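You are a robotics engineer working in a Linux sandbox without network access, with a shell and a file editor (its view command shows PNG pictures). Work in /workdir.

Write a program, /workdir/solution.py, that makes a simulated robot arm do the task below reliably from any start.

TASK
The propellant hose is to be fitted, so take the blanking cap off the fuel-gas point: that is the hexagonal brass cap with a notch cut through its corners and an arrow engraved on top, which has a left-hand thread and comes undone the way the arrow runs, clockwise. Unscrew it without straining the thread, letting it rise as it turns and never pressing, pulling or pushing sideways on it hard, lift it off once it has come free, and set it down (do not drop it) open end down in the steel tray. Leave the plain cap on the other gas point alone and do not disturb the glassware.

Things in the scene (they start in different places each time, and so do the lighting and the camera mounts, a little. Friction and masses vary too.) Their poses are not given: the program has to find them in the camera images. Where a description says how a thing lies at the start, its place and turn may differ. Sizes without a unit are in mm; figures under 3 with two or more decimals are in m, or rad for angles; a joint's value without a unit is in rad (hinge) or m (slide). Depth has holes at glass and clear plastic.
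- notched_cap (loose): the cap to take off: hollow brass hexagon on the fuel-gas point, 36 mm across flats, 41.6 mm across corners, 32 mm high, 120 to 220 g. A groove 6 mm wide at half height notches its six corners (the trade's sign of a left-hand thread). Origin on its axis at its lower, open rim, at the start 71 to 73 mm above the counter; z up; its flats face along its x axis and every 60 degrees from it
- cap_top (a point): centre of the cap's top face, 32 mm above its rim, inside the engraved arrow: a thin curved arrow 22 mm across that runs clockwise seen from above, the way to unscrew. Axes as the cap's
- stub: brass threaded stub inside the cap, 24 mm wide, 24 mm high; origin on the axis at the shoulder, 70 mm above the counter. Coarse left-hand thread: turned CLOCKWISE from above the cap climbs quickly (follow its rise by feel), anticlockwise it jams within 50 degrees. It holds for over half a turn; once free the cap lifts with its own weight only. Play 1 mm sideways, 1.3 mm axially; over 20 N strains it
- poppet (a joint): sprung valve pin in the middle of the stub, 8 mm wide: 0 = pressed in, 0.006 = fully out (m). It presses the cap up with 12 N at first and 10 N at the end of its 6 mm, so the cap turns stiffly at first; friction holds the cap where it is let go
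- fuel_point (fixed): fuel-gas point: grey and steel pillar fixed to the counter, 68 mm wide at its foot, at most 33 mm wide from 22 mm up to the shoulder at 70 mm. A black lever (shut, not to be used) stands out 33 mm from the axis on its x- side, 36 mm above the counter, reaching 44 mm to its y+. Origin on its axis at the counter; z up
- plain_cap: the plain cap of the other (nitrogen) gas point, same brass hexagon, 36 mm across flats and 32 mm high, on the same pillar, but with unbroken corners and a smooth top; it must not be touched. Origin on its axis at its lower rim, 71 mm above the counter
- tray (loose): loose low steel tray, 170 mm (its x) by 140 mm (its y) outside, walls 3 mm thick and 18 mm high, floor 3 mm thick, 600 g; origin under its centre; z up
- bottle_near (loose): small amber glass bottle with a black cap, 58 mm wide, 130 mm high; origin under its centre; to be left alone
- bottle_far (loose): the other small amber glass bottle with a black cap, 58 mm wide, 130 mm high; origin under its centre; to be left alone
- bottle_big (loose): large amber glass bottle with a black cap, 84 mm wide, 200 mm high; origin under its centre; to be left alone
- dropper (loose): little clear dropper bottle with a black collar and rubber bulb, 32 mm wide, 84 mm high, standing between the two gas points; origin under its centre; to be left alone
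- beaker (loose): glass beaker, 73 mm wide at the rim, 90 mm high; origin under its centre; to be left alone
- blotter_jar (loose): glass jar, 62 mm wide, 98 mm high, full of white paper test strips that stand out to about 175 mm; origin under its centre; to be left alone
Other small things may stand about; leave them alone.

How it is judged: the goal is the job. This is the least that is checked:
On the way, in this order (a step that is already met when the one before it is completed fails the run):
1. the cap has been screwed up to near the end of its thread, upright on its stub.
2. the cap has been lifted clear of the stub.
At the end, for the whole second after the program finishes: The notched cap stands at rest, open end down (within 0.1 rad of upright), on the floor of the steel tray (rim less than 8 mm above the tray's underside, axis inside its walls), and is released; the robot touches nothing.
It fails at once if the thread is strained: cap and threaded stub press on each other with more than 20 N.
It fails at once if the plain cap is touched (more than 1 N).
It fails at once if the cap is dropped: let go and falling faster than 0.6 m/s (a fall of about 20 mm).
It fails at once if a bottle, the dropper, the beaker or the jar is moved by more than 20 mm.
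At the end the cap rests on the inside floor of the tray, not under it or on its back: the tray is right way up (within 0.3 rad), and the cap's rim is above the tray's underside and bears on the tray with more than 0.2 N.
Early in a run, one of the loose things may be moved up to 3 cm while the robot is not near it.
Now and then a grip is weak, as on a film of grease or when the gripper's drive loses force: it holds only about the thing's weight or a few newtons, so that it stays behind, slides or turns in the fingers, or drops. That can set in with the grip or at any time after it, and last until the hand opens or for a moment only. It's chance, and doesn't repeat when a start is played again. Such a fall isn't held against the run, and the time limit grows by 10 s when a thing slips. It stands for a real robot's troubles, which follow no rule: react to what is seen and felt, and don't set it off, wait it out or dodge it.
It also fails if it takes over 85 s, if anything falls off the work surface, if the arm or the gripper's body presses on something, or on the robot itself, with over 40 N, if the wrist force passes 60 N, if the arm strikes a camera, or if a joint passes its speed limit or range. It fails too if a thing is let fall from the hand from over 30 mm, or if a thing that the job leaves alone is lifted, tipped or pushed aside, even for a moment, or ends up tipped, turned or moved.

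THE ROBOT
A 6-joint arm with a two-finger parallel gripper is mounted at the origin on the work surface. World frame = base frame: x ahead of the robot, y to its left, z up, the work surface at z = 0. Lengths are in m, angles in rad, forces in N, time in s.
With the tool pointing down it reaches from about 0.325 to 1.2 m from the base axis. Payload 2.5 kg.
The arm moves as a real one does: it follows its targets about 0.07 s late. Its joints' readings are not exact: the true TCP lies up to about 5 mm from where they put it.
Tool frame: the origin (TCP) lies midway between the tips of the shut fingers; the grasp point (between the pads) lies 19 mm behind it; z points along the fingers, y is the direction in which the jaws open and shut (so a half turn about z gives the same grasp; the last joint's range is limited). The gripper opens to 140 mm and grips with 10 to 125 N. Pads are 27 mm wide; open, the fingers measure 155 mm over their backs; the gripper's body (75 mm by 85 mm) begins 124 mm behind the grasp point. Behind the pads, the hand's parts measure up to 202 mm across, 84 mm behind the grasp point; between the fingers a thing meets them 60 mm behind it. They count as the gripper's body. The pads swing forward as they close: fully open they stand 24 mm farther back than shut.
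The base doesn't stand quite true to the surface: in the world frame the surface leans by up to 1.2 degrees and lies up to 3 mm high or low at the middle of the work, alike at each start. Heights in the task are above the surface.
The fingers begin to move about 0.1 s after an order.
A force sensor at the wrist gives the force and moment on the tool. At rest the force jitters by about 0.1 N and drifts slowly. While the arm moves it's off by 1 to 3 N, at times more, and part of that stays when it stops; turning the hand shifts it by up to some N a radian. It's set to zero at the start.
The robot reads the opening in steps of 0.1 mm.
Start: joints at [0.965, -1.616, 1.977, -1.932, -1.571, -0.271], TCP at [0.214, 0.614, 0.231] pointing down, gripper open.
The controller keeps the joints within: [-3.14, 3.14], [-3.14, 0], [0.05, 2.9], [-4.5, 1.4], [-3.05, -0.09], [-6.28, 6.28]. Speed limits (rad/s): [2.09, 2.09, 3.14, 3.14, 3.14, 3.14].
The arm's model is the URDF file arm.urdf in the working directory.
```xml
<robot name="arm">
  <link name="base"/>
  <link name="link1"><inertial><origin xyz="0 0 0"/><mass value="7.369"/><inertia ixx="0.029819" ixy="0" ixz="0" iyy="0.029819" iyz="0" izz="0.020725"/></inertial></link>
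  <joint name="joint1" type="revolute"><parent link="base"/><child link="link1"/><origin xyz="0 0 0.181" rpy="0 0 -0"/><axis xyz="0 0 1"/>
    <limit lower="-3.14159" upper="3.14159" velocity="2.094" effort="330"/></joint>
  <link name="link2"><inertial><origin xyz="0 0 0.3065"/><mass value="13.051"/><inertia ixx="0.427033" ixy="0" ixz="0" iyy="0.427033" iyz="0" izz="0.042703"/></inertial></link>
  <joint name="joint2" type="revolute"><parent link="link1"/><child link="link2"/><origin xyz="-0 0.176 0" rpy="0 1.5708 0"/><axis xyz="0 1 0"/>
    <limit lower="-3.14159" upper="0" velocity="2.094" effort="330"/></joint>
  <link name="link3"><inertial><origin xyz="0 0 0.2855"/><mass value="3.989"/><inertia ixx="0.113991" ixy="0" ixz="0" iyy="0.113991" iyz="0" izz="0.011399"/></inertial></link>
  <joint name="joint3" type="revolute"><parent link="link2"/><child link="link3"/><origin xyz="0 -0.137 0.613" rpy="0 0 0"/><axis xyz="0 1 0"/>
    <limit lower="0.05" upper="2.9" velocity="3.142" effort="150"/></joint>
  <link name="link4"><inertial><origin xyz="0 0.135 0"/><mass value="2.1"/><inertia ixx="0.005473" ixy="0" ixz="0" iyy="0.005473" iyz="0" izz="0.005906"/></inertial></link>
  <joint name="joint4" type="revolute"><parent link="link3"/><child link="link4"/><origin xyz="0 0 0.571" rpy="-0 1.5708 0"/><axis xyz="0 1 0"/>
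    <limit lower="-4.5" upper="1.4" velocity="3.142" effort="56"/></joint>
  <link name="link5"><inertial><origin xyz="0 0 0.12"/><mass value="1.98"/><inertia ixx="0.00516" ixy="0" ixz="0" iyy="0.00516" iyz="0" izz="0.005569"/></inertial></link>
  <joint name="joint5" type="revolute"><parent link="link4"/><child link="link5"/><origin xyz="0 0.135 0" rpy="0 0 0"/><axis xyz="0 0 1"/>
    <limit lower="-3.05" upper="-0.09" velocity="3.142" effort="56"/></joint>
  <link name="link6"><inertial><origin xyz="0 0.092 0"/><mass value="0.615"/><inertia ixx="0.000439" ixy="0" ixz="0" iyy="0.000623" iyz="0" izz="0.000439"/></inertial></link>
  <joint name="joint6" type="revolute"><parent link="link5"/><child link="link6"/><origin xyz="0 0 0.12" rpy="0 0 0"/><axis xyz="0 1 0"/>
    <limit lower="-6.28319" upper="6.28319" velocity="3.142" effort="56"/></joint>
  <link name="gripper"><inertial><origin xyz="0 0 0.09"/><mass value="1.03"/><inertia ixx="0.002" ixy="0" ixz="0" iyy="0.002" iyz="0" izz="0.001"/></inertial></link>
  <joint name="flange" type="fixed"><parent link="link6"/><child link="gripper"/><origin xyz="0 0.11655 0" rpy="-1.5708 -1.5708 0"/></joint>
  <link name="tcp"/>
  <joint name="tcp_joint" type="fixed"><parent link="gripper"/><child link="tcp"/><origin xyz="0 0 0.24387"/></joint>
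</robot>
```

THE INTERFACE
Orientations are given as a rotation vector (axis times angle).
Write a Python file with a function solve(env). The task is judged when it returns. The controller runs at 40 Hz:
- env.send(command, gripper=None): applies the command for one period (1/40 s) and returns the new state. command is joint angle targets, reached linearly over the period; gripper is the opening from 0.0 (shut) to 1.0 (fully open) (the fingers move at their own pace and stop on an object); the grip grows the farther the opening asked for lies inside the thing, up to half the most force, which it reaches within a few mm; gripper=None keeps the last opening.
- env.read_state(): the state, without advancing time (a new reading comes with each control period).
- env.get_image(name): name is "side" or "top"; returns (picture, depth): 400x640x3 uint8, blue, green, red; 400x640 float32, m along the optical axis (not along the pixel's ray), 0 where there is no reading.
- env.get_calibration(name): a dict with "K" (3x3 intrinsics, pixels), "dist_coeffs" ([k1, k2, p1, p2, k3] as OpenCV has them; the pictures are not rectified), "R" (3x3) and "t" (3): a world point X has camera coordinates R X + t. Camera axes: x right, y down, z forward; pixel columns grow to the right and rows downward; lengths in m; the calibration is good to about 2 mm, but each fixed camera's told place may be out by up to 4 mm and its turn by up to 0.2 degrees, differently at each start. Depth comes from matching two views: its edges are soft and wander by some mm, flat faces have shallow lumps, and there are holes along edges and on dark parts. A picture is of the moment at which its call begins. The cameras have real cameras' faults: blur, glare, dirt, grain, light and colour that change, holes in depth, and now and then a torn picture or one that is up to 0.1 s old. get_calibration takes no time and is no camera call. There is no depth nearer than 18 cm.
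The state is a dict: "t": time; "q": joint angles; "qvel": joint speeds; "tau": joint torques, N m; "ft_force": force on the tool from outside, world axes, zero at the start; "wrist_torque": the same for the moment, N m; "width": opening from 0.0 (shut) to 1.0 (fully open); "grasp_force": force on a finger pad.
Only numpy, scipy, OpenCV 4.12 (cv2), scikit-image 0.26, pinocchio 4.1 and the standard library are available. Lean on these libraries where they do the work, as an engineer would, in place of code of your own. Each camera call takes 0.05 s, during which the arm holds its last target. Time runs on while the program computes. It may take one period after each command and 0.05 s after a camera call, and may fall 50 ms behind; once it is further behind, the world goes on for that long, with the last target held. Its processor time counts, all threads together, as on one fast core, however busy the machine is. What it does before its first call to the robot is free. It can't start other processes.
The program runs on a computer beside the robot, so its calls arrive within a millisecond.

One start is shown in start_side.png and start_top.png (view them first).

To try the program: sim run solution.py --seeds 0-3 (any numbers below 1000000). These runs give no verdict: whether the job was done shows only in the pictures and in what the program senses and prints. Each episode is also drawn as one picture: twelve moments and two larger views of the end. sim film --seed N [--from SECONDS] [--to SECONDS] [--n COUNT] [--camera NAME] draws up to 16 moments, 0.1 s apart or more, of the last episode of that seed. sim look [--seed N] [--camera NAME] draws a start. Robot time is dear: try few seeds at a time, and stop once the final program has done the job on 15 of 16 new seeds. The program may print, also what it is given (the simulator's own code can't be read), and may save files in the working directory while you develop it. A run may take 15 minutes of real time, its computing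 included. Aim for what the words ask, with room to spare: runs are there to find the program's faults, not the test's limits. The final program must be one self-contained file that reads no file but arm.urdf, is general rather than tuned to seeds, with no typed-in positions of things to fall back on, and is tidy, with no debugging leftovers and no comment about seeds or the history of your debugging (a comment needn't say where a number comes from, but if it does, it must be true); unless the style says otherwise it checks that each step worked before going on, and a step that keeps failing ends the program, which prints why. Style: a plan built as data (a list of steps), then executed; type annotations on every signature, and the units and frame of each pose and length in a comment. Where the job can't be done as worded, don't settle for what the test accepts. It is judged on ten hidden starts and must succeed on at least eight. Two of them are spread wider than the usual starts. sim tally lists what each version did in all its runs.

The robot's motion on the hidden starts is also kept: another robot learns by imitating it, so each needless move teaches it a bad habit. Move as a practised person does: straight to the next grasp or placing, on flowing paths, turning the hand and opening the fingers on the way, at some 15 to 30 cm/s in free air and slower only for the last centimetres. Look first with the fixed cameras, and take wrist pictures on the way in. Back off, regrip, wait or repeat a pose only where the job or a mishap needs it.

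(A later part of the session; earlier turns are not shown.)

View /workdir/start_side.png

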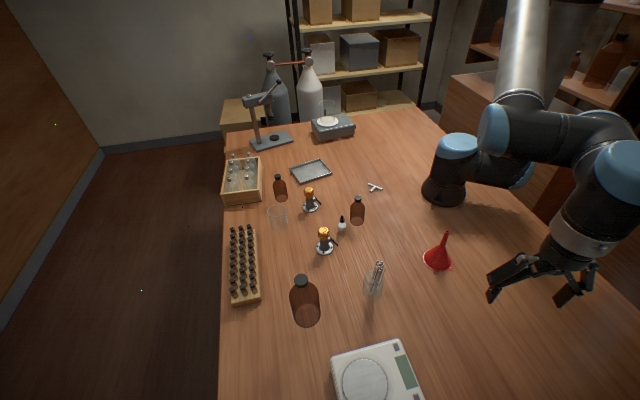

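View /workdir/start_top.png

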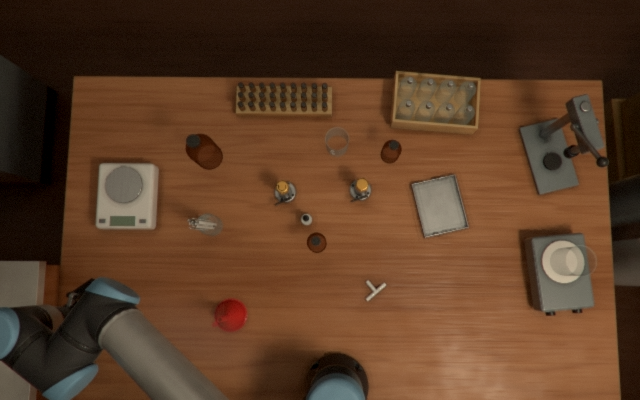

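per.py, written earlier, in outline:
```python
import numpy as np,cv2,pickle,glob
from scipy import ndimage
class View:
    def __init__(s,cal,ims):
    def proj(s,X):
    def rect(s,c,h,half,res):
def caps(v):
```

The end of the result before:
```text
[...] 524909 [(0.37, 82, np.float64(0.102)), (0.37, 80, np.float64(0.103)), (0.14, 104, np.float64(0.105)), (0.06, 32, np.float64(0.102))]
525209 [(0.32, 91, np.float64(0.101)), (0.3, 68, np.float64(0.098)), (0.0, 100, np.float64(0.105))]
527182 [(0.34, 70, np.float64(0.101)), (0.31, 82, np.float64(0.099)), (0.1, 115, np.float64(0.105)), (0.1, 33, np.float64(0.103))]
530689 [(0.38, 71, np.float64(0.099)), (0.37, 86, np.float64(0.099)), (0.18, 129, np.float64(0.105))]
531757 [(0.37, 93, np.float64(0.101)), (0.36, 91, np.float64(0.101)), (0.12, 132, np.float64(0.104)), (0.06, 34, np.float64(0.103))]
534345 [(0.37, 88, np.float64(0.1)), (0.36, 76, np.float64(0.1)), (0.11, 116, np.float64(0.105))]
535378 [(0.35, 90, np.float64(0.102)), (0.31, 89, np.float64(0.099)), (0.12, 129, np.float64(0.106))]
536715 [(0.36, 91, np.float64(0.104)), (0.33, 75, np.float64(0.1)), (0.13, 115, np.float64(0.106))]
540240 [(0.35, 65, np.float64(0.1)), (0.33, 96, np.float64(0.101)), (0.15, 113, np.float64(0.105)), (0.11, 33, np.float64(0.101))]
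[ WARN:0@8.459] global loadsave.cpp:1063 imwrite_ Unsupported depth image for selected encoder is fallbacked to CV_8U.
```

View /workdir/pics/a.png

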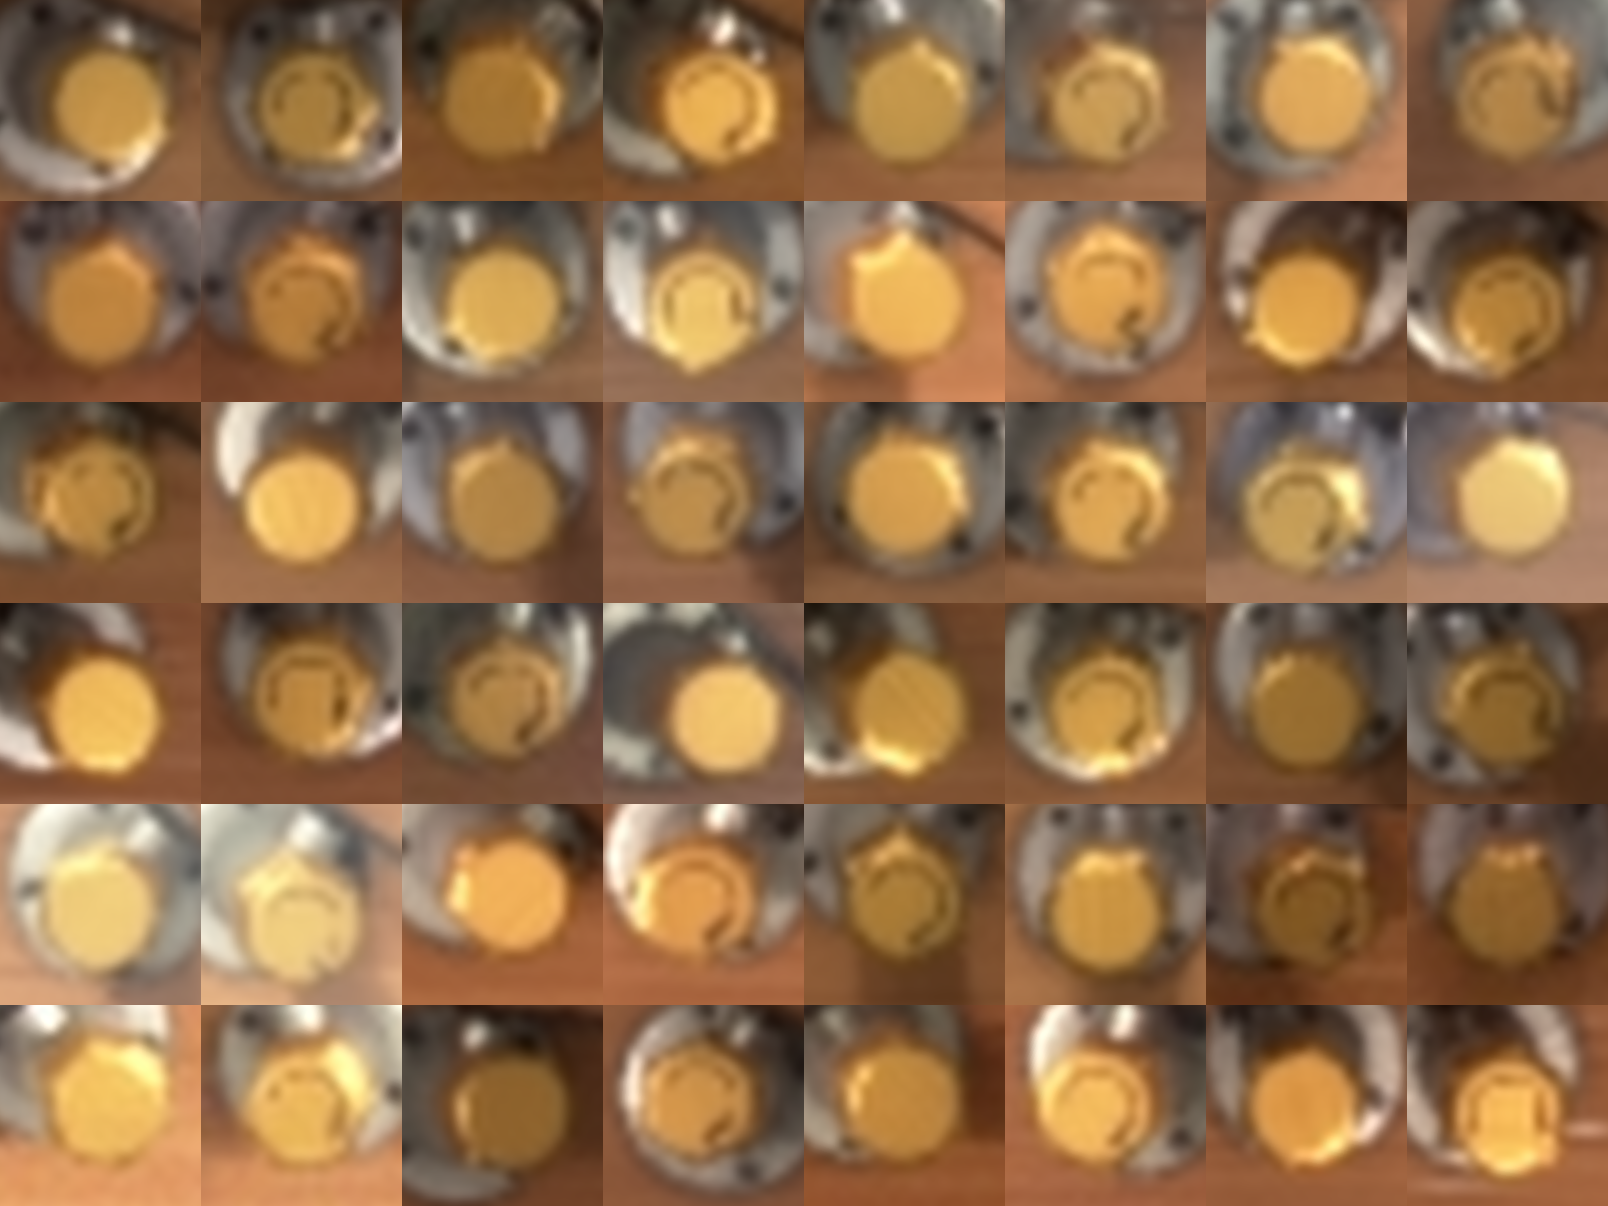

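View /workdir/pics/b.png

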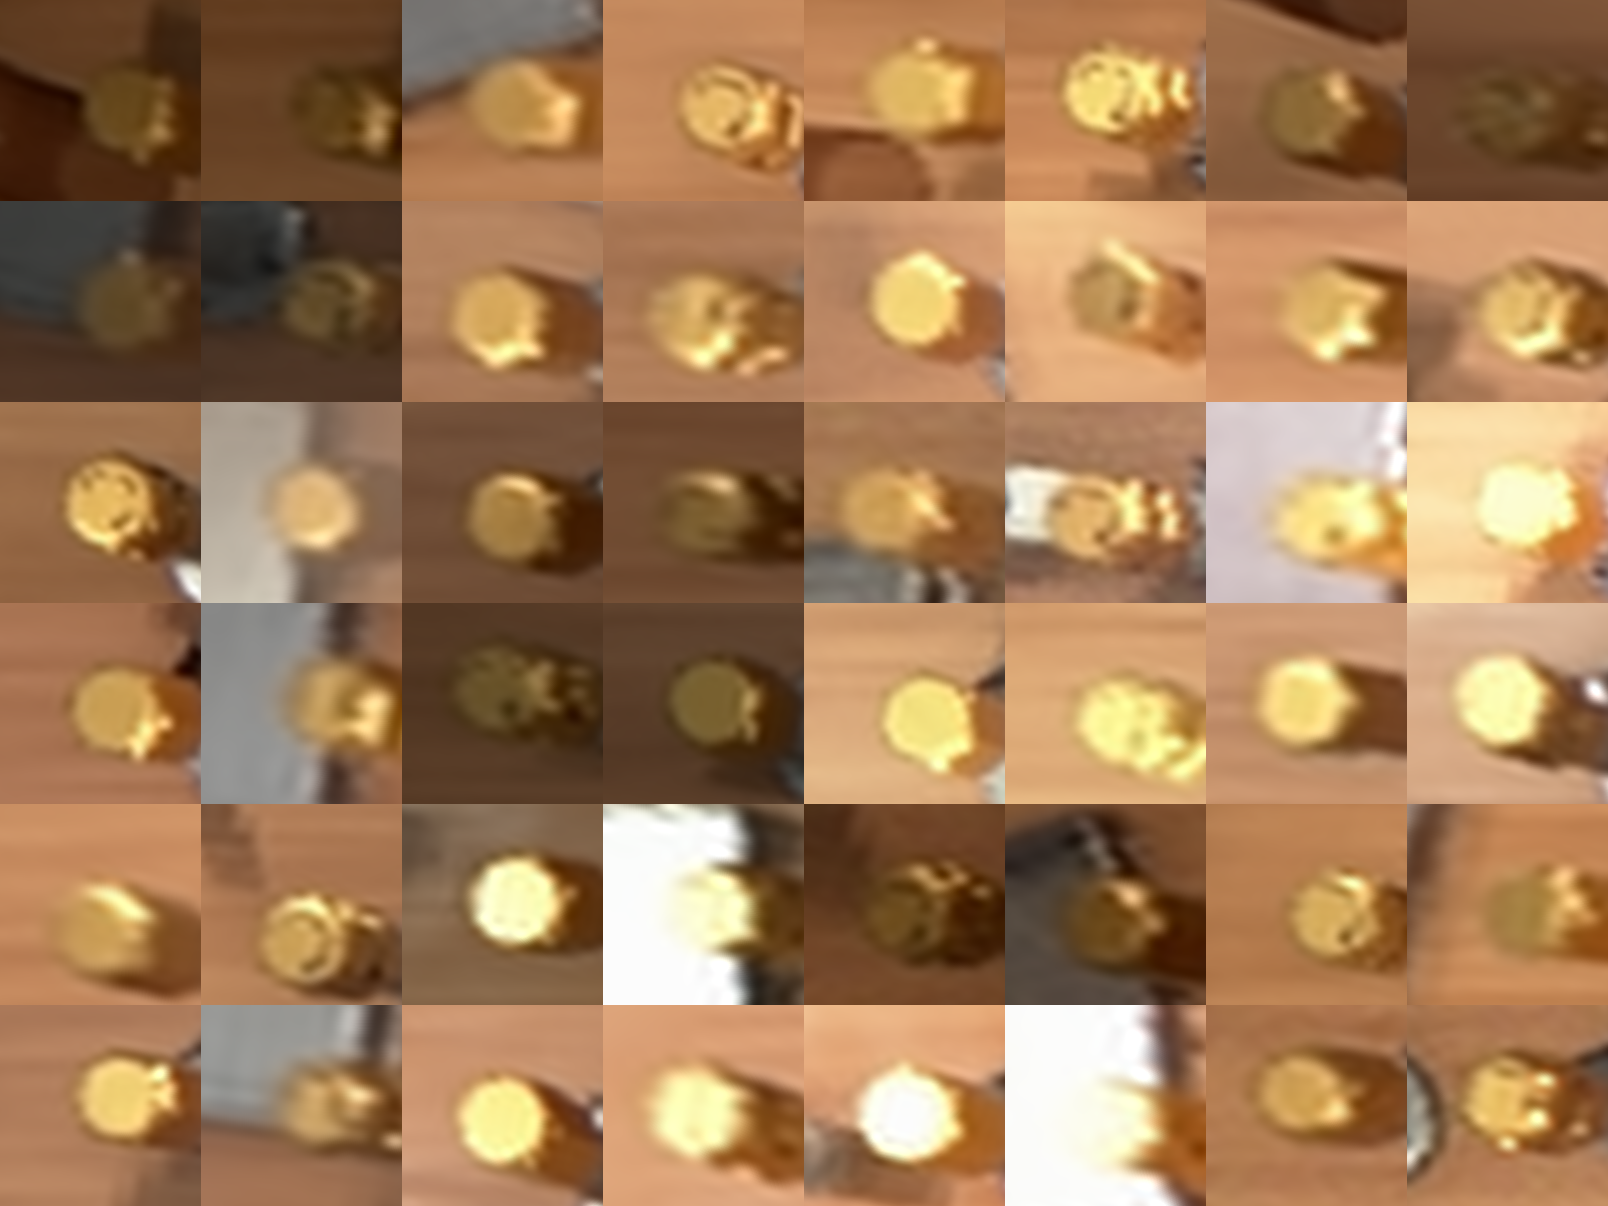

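```bash
cd /workdir; cat > arrow.py <<'E'
from per import *
RES=.0005
def templ(a,span=np.radians(225),r0=.0105,head=1.2,ha=.3):
    g=np.arange(-28,29)*RES;x,y=np.meshgrid(g,g,indexing='ij');r=np.hypot(x,y);ph=(np.arctan2(y,x)-a+ha+.25)%(2*np.pi)-ha-.25
    t=np.exp(-.5*((r-r0)/.0014)**2)*np.clip((span-ph)/.3+.5,0,1)*np.clip((ph+ha)/.3+.5,0,1)
    t=t+head*np.exp(-.5*((x-r0*np.cos(a))**2+(y-r0*np.sin(a))**2)/.002**2)
    m=r<.0138;t=(t-t[m].mean())*m
    return (t/np.linalg.norm(t)).astype(np.float32),m.astype(np.float32)
ANG=np.radians(np.arange(0,360,3));TT=[templ(a)[0] for a in ANG];M=templ(0)[1]
def fit(v,c):
    im=v.rect(c,.104,.021,RES);g=np.log(im[...,1]+im[...,2]+10)
    bh=cv2.morphologyEx(g,cv2.MORPH_BLACKHAT,cv2.getStructuringElement(cv2.MORPH_ELLIPSE,(15,15)))
    s1=cv2.matchTemplate(g,M,cv2.TM_CCORR);s2=cv2.matchTemplate(g*g,M,cv2.TM_CCORR);sd=np.sqrt(np.maximum(s2-s1**2/M.sum(),0)+M.sum()*.01**2)
    S=np.array([cv2.matchTemplate(-g,t,cv2.TM_CCORR)/sd for t in TT])
    k,i,j=np.unravel_index(S.argmax(),S.shape);n=(S.shape[1]-1)/2
    return S.max(),c[:2]+(np.array([i,j])-n)*RES,ANG[k],S.max()*sd[i,j]/np.sqrt(M.sum())
if __name__=='__main__':
    A=[];Y=[]
    for f,t,s in load():
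        r=sorted([fit(t,c[2])+(c[2],) for c in caps(t)[:2]],key=lambda a:-a[0])
        rs=fit(s,r[0][1])
        print(f,'%.2f %.2f | %.3f %.3f ang %.0f'%(r[0][0],r[1][0],r[0][3],r[1][3],np.degrees(r[0][2])),((r[0][1]-r[0][4][:2])*1e3).round(1),'side %.2f %.0f'%(rs[0],np.degrees(rs[2])),((rs[1]-r[0][1])*1e3).round(1))
        im=t.rect(r[0][1],.104,.03,.0003);im=cv2.warpAffine(im,cv2.getRotationMatrix2D((100,100),-np.degrees(r[0][2]),1),(201,201))
        A.append(im/im[90:110,90:110].mean((0,1))*[70,150,190])
    m=np.mean(A,0);y=(m[...,2]-m[...,0]);y=np.dstack([y/y.max()*255]*3)
    o=np.vstack([np.hstack(A[i:i+8]) for i in range(0,24,8)]+[cv2.resize(np.hstack([m,y]),(1608,804),interpolation=cv2.INTER_CUBIC)])
    cv2.imwrite('pics/a.png',o.clip(0,255).astype(np.uint8))
    y=(m[...,2]-m[...,0]);ph=np.radians(np.arange(0,360,2))
    for r in (.017,.018,.019,.02,.021):
        p=ndimage.map_coordinates(y,[100+r/.0003*np.cos(ph),100+r/.0003*np.sin(ph)],order=1);z=(p*np.exp(6j*ph)).mean();print(r,abs(z),'corner at',np.degrees(np.angle(z))/6)
E
python3 arrow.py
```

View /workdir/pics/a.png

```text
179921 0.83 0.53 | 0.071 0.118 ang 66 [2. 3.] side 0.64 102 [-2.  6.]
179921 0.86 0.52 | 0.075 0.092 ang 24 [1.5 4. ] side 0.87 27 [1. 3.]
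179921 0.83 0.52 | 0.071 0.111 ang 33 [2.5 1. ] side 0.81 27 [-6.  -1.5]
179921 0.76 0.55 | 0.065 0.104 ang 84 [0.5 1.5] side 0.60 135 [ 3.5 -6.5]
504470 0.73 0.54 | 0.073 0.120 ang 30 [2.  1.5] side 0.70 45 [-2.   6.5]
504658 0.88 0.51 | 0.080 0.131 ang 78 [1. 0.] side 0.64 42 [-4.5 -2.5]
505235 0.72 0.53 | 0.078 0.067 ang 27 [-3.   1.5] side 0.71 54 [ 1. -2.]
509514 0.85 0.56 | 0.096 0.107 ang 18 [2.5 1.5] side 0.58 36 [-1.5  3. ]
513687 0.80 0.53 | 0.098 0.104 ang 24 [-1.5  1. ] side 0.80 27 [0.5 2. ]
513827 0.84 0.53 | 0.074 0.102 ang 51 [-0.5 -2.5] side 0.48 198 [ 7.  -1.5]
514275 0.77 0.51 | 0.078 0.150 ang 39 [1.5 1.5] side 0.61 27 [ 4.5 -7. ]
517923 0.85 0.57 | 0.080 0.116 ang 45 [ 4.  -2.5] side 0.60 174 [ 4.5 -4.5]
523052 0.87 0.54 | 0.091 0.151 ang 69 [-2.5  1.5] side 0.62 60 [-1.5  7. ]
523090 0.74 0.53 | 0.076 0.193 ang 30 [-0.5  1. ] side 0.65 273 [ 4.5 -7. ]
524598 0.88 0.52 | 0.089 0.110 ang 39 [2.  0.5] side 0.62 39 [4.5 5. ]
524909 0.80 0.54 | 0.096 0.078 ang 60 [1.5 1. ] side 0.55 342 [7. 4.]
525209 0.72 0.55 | 0.035 0.046 ang 21 [7. 1.] side 0.56 21 [ 7.  -1.5]
527182 0.85 0.55 | 0.085 0.111 ang 24 [-1.  -1.5] side 0.54 156 [ 2. -5.]
530689 0.80 0.54 | 0.081 0.082 ang 21 [-0.5  0.5] side 0.78 36 [ 4. -2.]
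531757 0.82 0.56 | 0.082 0.102 ang 39 [2. 3.] side 0.73 33 [2.5 7. ]
534345 0.77 0.63 | 0.050 0.059 ang 60 [1. 1.] side 0.60 69 [-3.5  3. ]
535378 0.78 0.54 | 0.083 0.079 ang 24 [-1.5 -1. ] side 0.60 105 [-7.  0.]
536715 0.86 0.52 | 0.076 0.087 ang 33 [ 0.5 -2. ] side 0.52 129 [-1.   2.5]
540240 0.83 0.55 | 0.081 0.121 ang 78 [2.5 0. ] side 0.64 75 [-6.  -1.5]
0.017 1.540668113853272 corner at -25.933400911456143
0.018 1.699788110044919 corner at -25.730488173382437
0.019 1.7677659159560533 corner at -25.64699859673685
0.02 1.7158812758650135 corner at -25.637405360883875
0.021 1.5636069088431404 corner at -25.611487505427032
```

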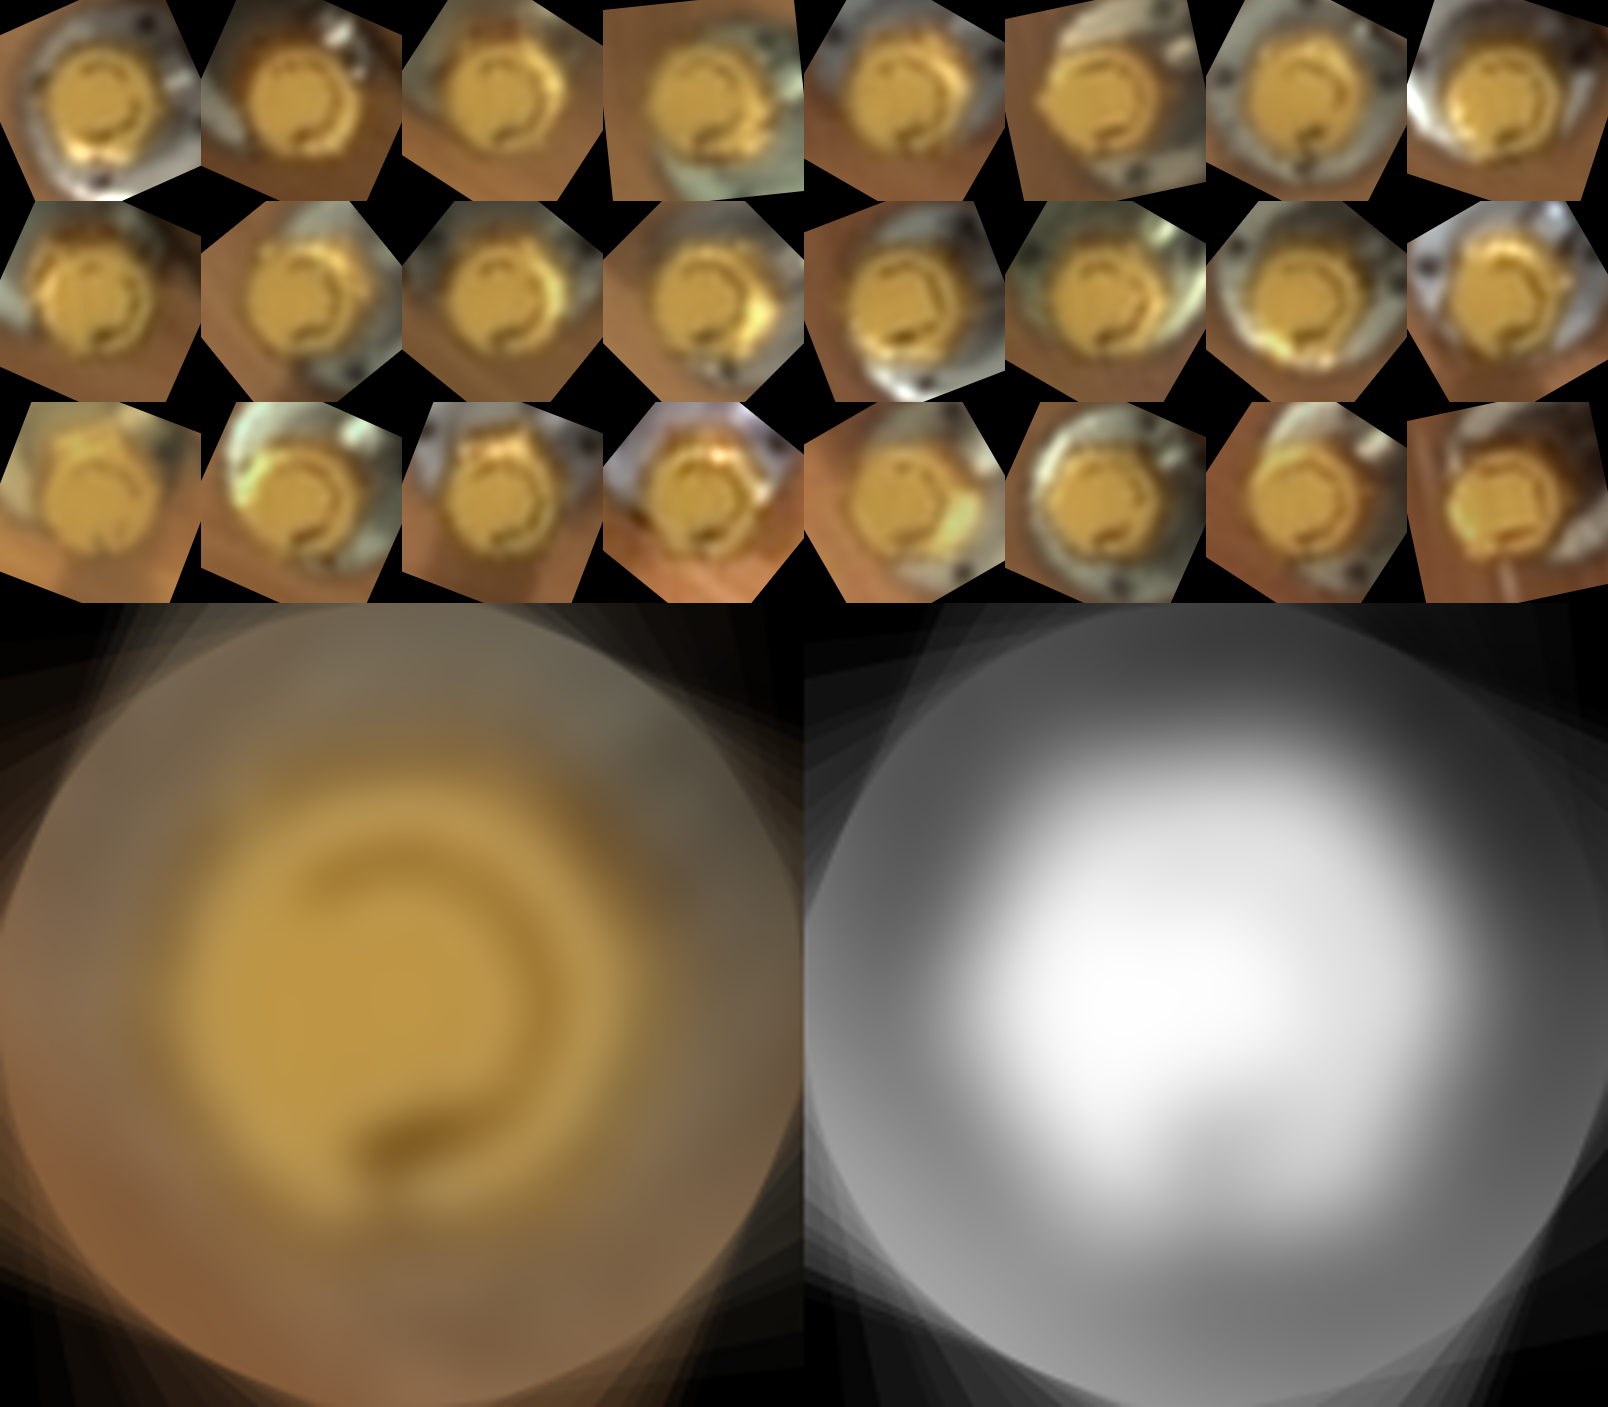

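```bash
cd /workdir; cat > p2.py <<'E'
from per import *
import time
from arrow import templ,RES,ANG
TT=np.array([templ(a,span=np.radians(218),r0=.011,ha=.15)[0] for a in ANG]);M=templ(0)[1]
def disc(v,c,h=.104):
    im=v.rect(c,h,.036,RES);y=np.minimum(im[...,1],im[...,2])-im[...,0]
    n=len(y)//2;y=np.minimum(y,np.median(y[n-16:n+17,n-16:n+17]))
    g=np.arange(-44,45)*RES;r=np.hypot(*np.meshgrid(g,g));t=((r<.0165)*1.*(r>.012)/((r<.0165)*(r>.012)).sum()-((r>.018)&(r<.022))/((r>.018)&(r<.022)).sum()).astype(np.float32)
    S=cv2.matchTemplate(y,t,cv2.TM_CCORR);i=np.array(np.unravel_index(S.argmax(),S.shape))
    return c[:2]+(i-len(S)//2)*RES
def fit(v,c):
    im=v.rect(c,.104,.022,RES);g=np.log(im[...,1]+im[...,2]+10)
    bh=cv2.morphologyEx(g,cv2.MORPH_BLACKHAT,cv2.getStructuringElement(cv2.MORPH_ELLIPSE,(17,17)))[12:-12,12:-12]
    W=np.lib.stride_tricks.sliding_window_view(bh,M.shape);W2=W.reshape(-1,M.size)*M.ravel()
    S=(W2@TT.reshape(len(TT),-1).T)/np.sqrt(M.sum())
    p,k=np.unravel_index(S.argmax(),S.shape);ij=np.array(np.unravel_index(p,W.shape[:2]))-W.shape[0]//2
    return S.max(),c[:2]+ij*RES,ANG[k],S.max()/W2[p][M.ravel()>0].std()
def grey(v,c,half,res):
    a=np.arange(-half,half+res/2,res);x,y=np.meshgrid(c[0]+a,c[1]+a,indexing='ij')
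    X=np.stack([x,y,x*v.w[0]+y*v.w[1]+v.w[2]+.012],-1);uv=v.proj(X)
    im=cv2.remap(v.im,uv,None,cv2.INTER_LINEAR);low=cv2.remap((v.ok&(abs(v.h)<.02)).astype(np.uint8),uv,None,0)>0
    ch=(im[...,2]-im[...,0])/(im.sum(-1)+10);wood=np.median(ch[low])
    return np.clip(2-4*ch/wood,-1,1).astype(np.float32)*low
def ttem(a,res):
    g=np.arange(-.128,.128+res/2,res);x,y=np.meshgrid(g,g,indexing='ij');d=np.maximum(abs(x*np.cos(a)+y*np.sin(a))-.085,abs(-x*np.sin(a)+y*np.cos(a))-.07)
    i=d<0;o=(d>0)&(d<.02);return (.5*i/i.sum()-.5*o/o.sum()).astype(np.float32)
def tray(vs,c,half,angs,res=.004):
    G=[grey(v,c,half+.128,res) for v in vs];g=np.mean(G,0)
    S=np.array([cv2.matchTemplate(g,ttem(a,res),cv2.TM_CCORR) for a in angs]);k,i,j=np.unravel_index(S.argmax(),S.shape)
    return S.max(),c+(np.array([i,j])-S.shape[1]//2)*res,angs[k],g
if __name__=='__main__':
  A=[];O=[]
  for f,t,s in load():
    r=sorted([fit(t,d:=disc(t,c[2]))+(d,) for c in caps(t)[:2]],key=lambda a:-a[0])
    c=r[0][1];ds=disc(s,c)
    k=s.ok&(s.h>.075)&(s.h<.112)&(np.hypot(*(s.P[...,:2]-c).transpose(2,0,1))<.035)
    t0=time.time();tr=tray([t,s],np.array([.6,0]),.6,np.radians(np.arange(0,180,10)));t0=time.time()-t0
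    d=np.hypot(*(t.P[...,:2]-c).transpose(2,0,1))
    print(f,'%.3f %.3f | %.2f %.2f ang %.0f'%(r[0][0],r[1][0],r[0][3],r[1][3],np.degrees(r[0][2])),((c-r[0][4])*1e3).round(1),'side',((ds-c)*1e3).round(1),((s.P[k][:,:2].mean(0)-c)*1e3).round(1),'tray %.2f %.2f'%(tr[0],t0),tr[1].round(3),'clear',[int(1e3*d[t.ok&(t.h>h)&(d>.04)].min()) for h in(.06,.12,.15)])
    im=t.rect(c,.104,.03,.0003);im=cv2.warpAffine(im,cv2.getRotationMatrix2D((100,100),-np.degrees(r[0][2]),1),(201,201))
    A.append(im/im[90:110,90:110].mean((0,1))*[70,150,190])
    g=cv2.cvtColor(((tr[3]+1)*127).astype(np.uint8),cv2.COLOR_GRAY2BGR);p=(tr[1]-[.6,0])/.004+182
    cv2.polylines(g,[cv2.boxPoints(((p[1],p[0]),(35,42.5),-np.degrees(tr[2]))).astype(int)],True,(0,0,255));O.append(g[50:280])
  m=np.mean(A,0);y=(m[...,2]-m[...,0]);ph=np.radians(np.arange(0,360,2));r=.019
  p=ndimage.map_coordinates(y,[100+r/.0003*np.cos(ph),100+r/.0003*np.sin(ph)],order=1);z=(p*np.exp(6j*ph)).mean();print(r,abs(z),'corner at',np.degrees(np.angle(z))/6)
  cv2.imwrite('pics/a.png',np.vstack([np.hstack(O[i:i+4]) for i in range(0,24,4)]))
E
python3 p2.py
```

View /workdir/pics/a.png

```text
179921 0.051 0.005 | 0.78 0.26 ang 63 [ 0.5 -2. ] side [ 3.5 12.5] [ 1.7 14.1] tray 0.80 0.15 [ 0.572 -0.356] clear [146, 146, 375]
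179921 0.054 0.000 | 0.83 0.07 ang 24 [-0.5 -1.5] side [3. 8.] [2.8 7.1] tray 0.88 0.19 [ 0.512 -0.212] clear [150, 153, 158]
179921 0.045 0.002 | 0.84 0.52 ang 33 [2.  0.5] side [-4.5  2.5] [-4.1  2.7] tray 0.84 0.20 [ 0.572 -0.408] clear [100, 100, 104]
179921 0.038 0.001 | 0.72 0.48 ang 78 [ 2. -2.] side [ 6.5 -0.5] [6.3 0.3] tray 0.82 0.19 [ 0.492 -0.452] clear [153, 153, 504]
504470 0.031 0.001 | 0.63 0.27 ang 33 [2.  0.5] side [ 0. 10.] [1.6 9.9] tray 0.83 0.20 [ 0.488 -0.208] clear [69, 205, 306]
504658 0.040 0.002 | 0.73 0.16 ang 84 [0. 0.] side [7.5 1.5] [6.1 3.3] tray 0.68 0.21 [ 0.624 -0.348] clear [101, 179, 369]
505235 0.048 0.001 | 0.82 0.41 ang 33 [2. 0.] side [ 1. 11.] [0.3 5.7] tray 0.85 0.19 [ 0.412 -0.212] clear [94, 149, 349]
509514 0.039 0.007 | 0.84 0.21 ang 21 [0.5 1. ] side [3.5 9. ] [-0.3  9.1] tray 0.79 0.19 [ 0.464 -0.364] clear [71, 113, 278]
513687 0.040 0.005 | 0.74 0.17 ang 33 [1.5 2. ] side [2. 5.] [1.9 7.5] tray 0.71 0.16 [ 0.644 -0.236] clear [109, 109, 109]
513827 0.040 0.005 | 0.74 0.21 ang 51 [ 2.  -0.5] side [3.5 5.5] [7.1 7.9] tray 0.85 0.17 [ 0.408 -0.344] clear [82, 82, 490]
514275 0.046 0.001 | 0.78 0.52 ang 39 [2. 0.] side [ 5.5 -3.5] [ 6.3 -3.4] tray 0.77 0.17 [ 0.576 -0.208] clear [77, 232, 232]
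517923 0.051 0.001 | 0.76 0.48 ang 39 [ 2. -2.] side [4. 6.] [4.3 8.3] tray 0.78 0.20 [ 0.512 -0.232] clear [162, 162, 463]
523052 0.069 0.005 | 0.82 0.18 ang 66 [ 0.5 -2. ] side [ 2.5 11. ] [ 1.5 10.5] tray 0.81 0.19 [ 0.484 -0.26 ] clear [141, 154, 455]
523090 0.056 0.002 | 0.87 0.45 ang 30 [ 1.5 -1.5] side [-5.  0.] [-3.6  2.4] tray 0.76 0.19 [ 0.472 -0.352] clear [91, 190, 292]
524598 0.060 0.002 | 0.82 0.34 ang 39 [-0.5 -1. ] side [5.5 9.5] [ 5.5 11.9] tray 0.89 0.21 [ 0.528 -0.288] clear [99, 135, 341]
524909 0.050 0.001 | 0.83 0.36 ang 69 [2. 2.] side [-2.5 -0.5] [0.2 1.5] tray 0.84 0.19 [ 0.404 -0.268] clear [129, 139, 245]
525209 0.006 0.002 | 0.22 0.21 ang 48 [2. 2.] side [8. 3.] [11.8  3. ] tray 0.83 0.16 [ 0.38  -0.432] clear [162, 194, 194]
527182 0.051 0.004 | 0.89 0.45 ang 27 [1.5 1. ] side [2. 8.] [2.4 9.4] tray 0.83 0.18 [ 0.584 -0.22 ] clear [177, 177, 481]
530689 0.029 0.002 | 0.60 0.22 ang 27 [2. 1.] side [1.  3.5] [5.  4.6] tray 0.80 0.20 [ 0.556 -0.208] clear [138, 218, 309]
531757 0.054 0.002 | 0.68 0.19 ang 39 [2. 2.] side [ 4. 10.] [ 5.2 10.9] tray 0.90 0.19 [ 0.572 -0.312] clear [187, 195, 195]
534345 0.035 0.002 | 0.76 0.41 ang 54 [ 2.  -1.5] side [-1.   9.5] [-1.5 10.8] tray 0.81 0.20 [ 0.492 -0.228] clear [147, 147, 451]
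535378 0.035 0.005 | 0.73 0.28 ang 27 [ 0.5 -0.5] side [3. 0.] [3.3 5. ] tray 0.86 0.21 [ 0.532 -0.3  ] clear [220, 220, 357]
536715 0.042 0.003 | 0.89 0.51 ang 36 [1.5 0.5] side [2.  4.5] [8.7 6.7] tray 0.77 0.22 [ 0.464 -0.364] clear [186, 186, 458]
540240 0.035 0.002 | 0.77 0.12 ang 78 [ 0.  -0.5] side [-4.   2.5] [-5.8  2.3] tray 0.81 0.19 [ 0.4  -0.28] clear [130, 185, 218]
0.019 1.8879539661764755 corner at -27.055918448208416
```

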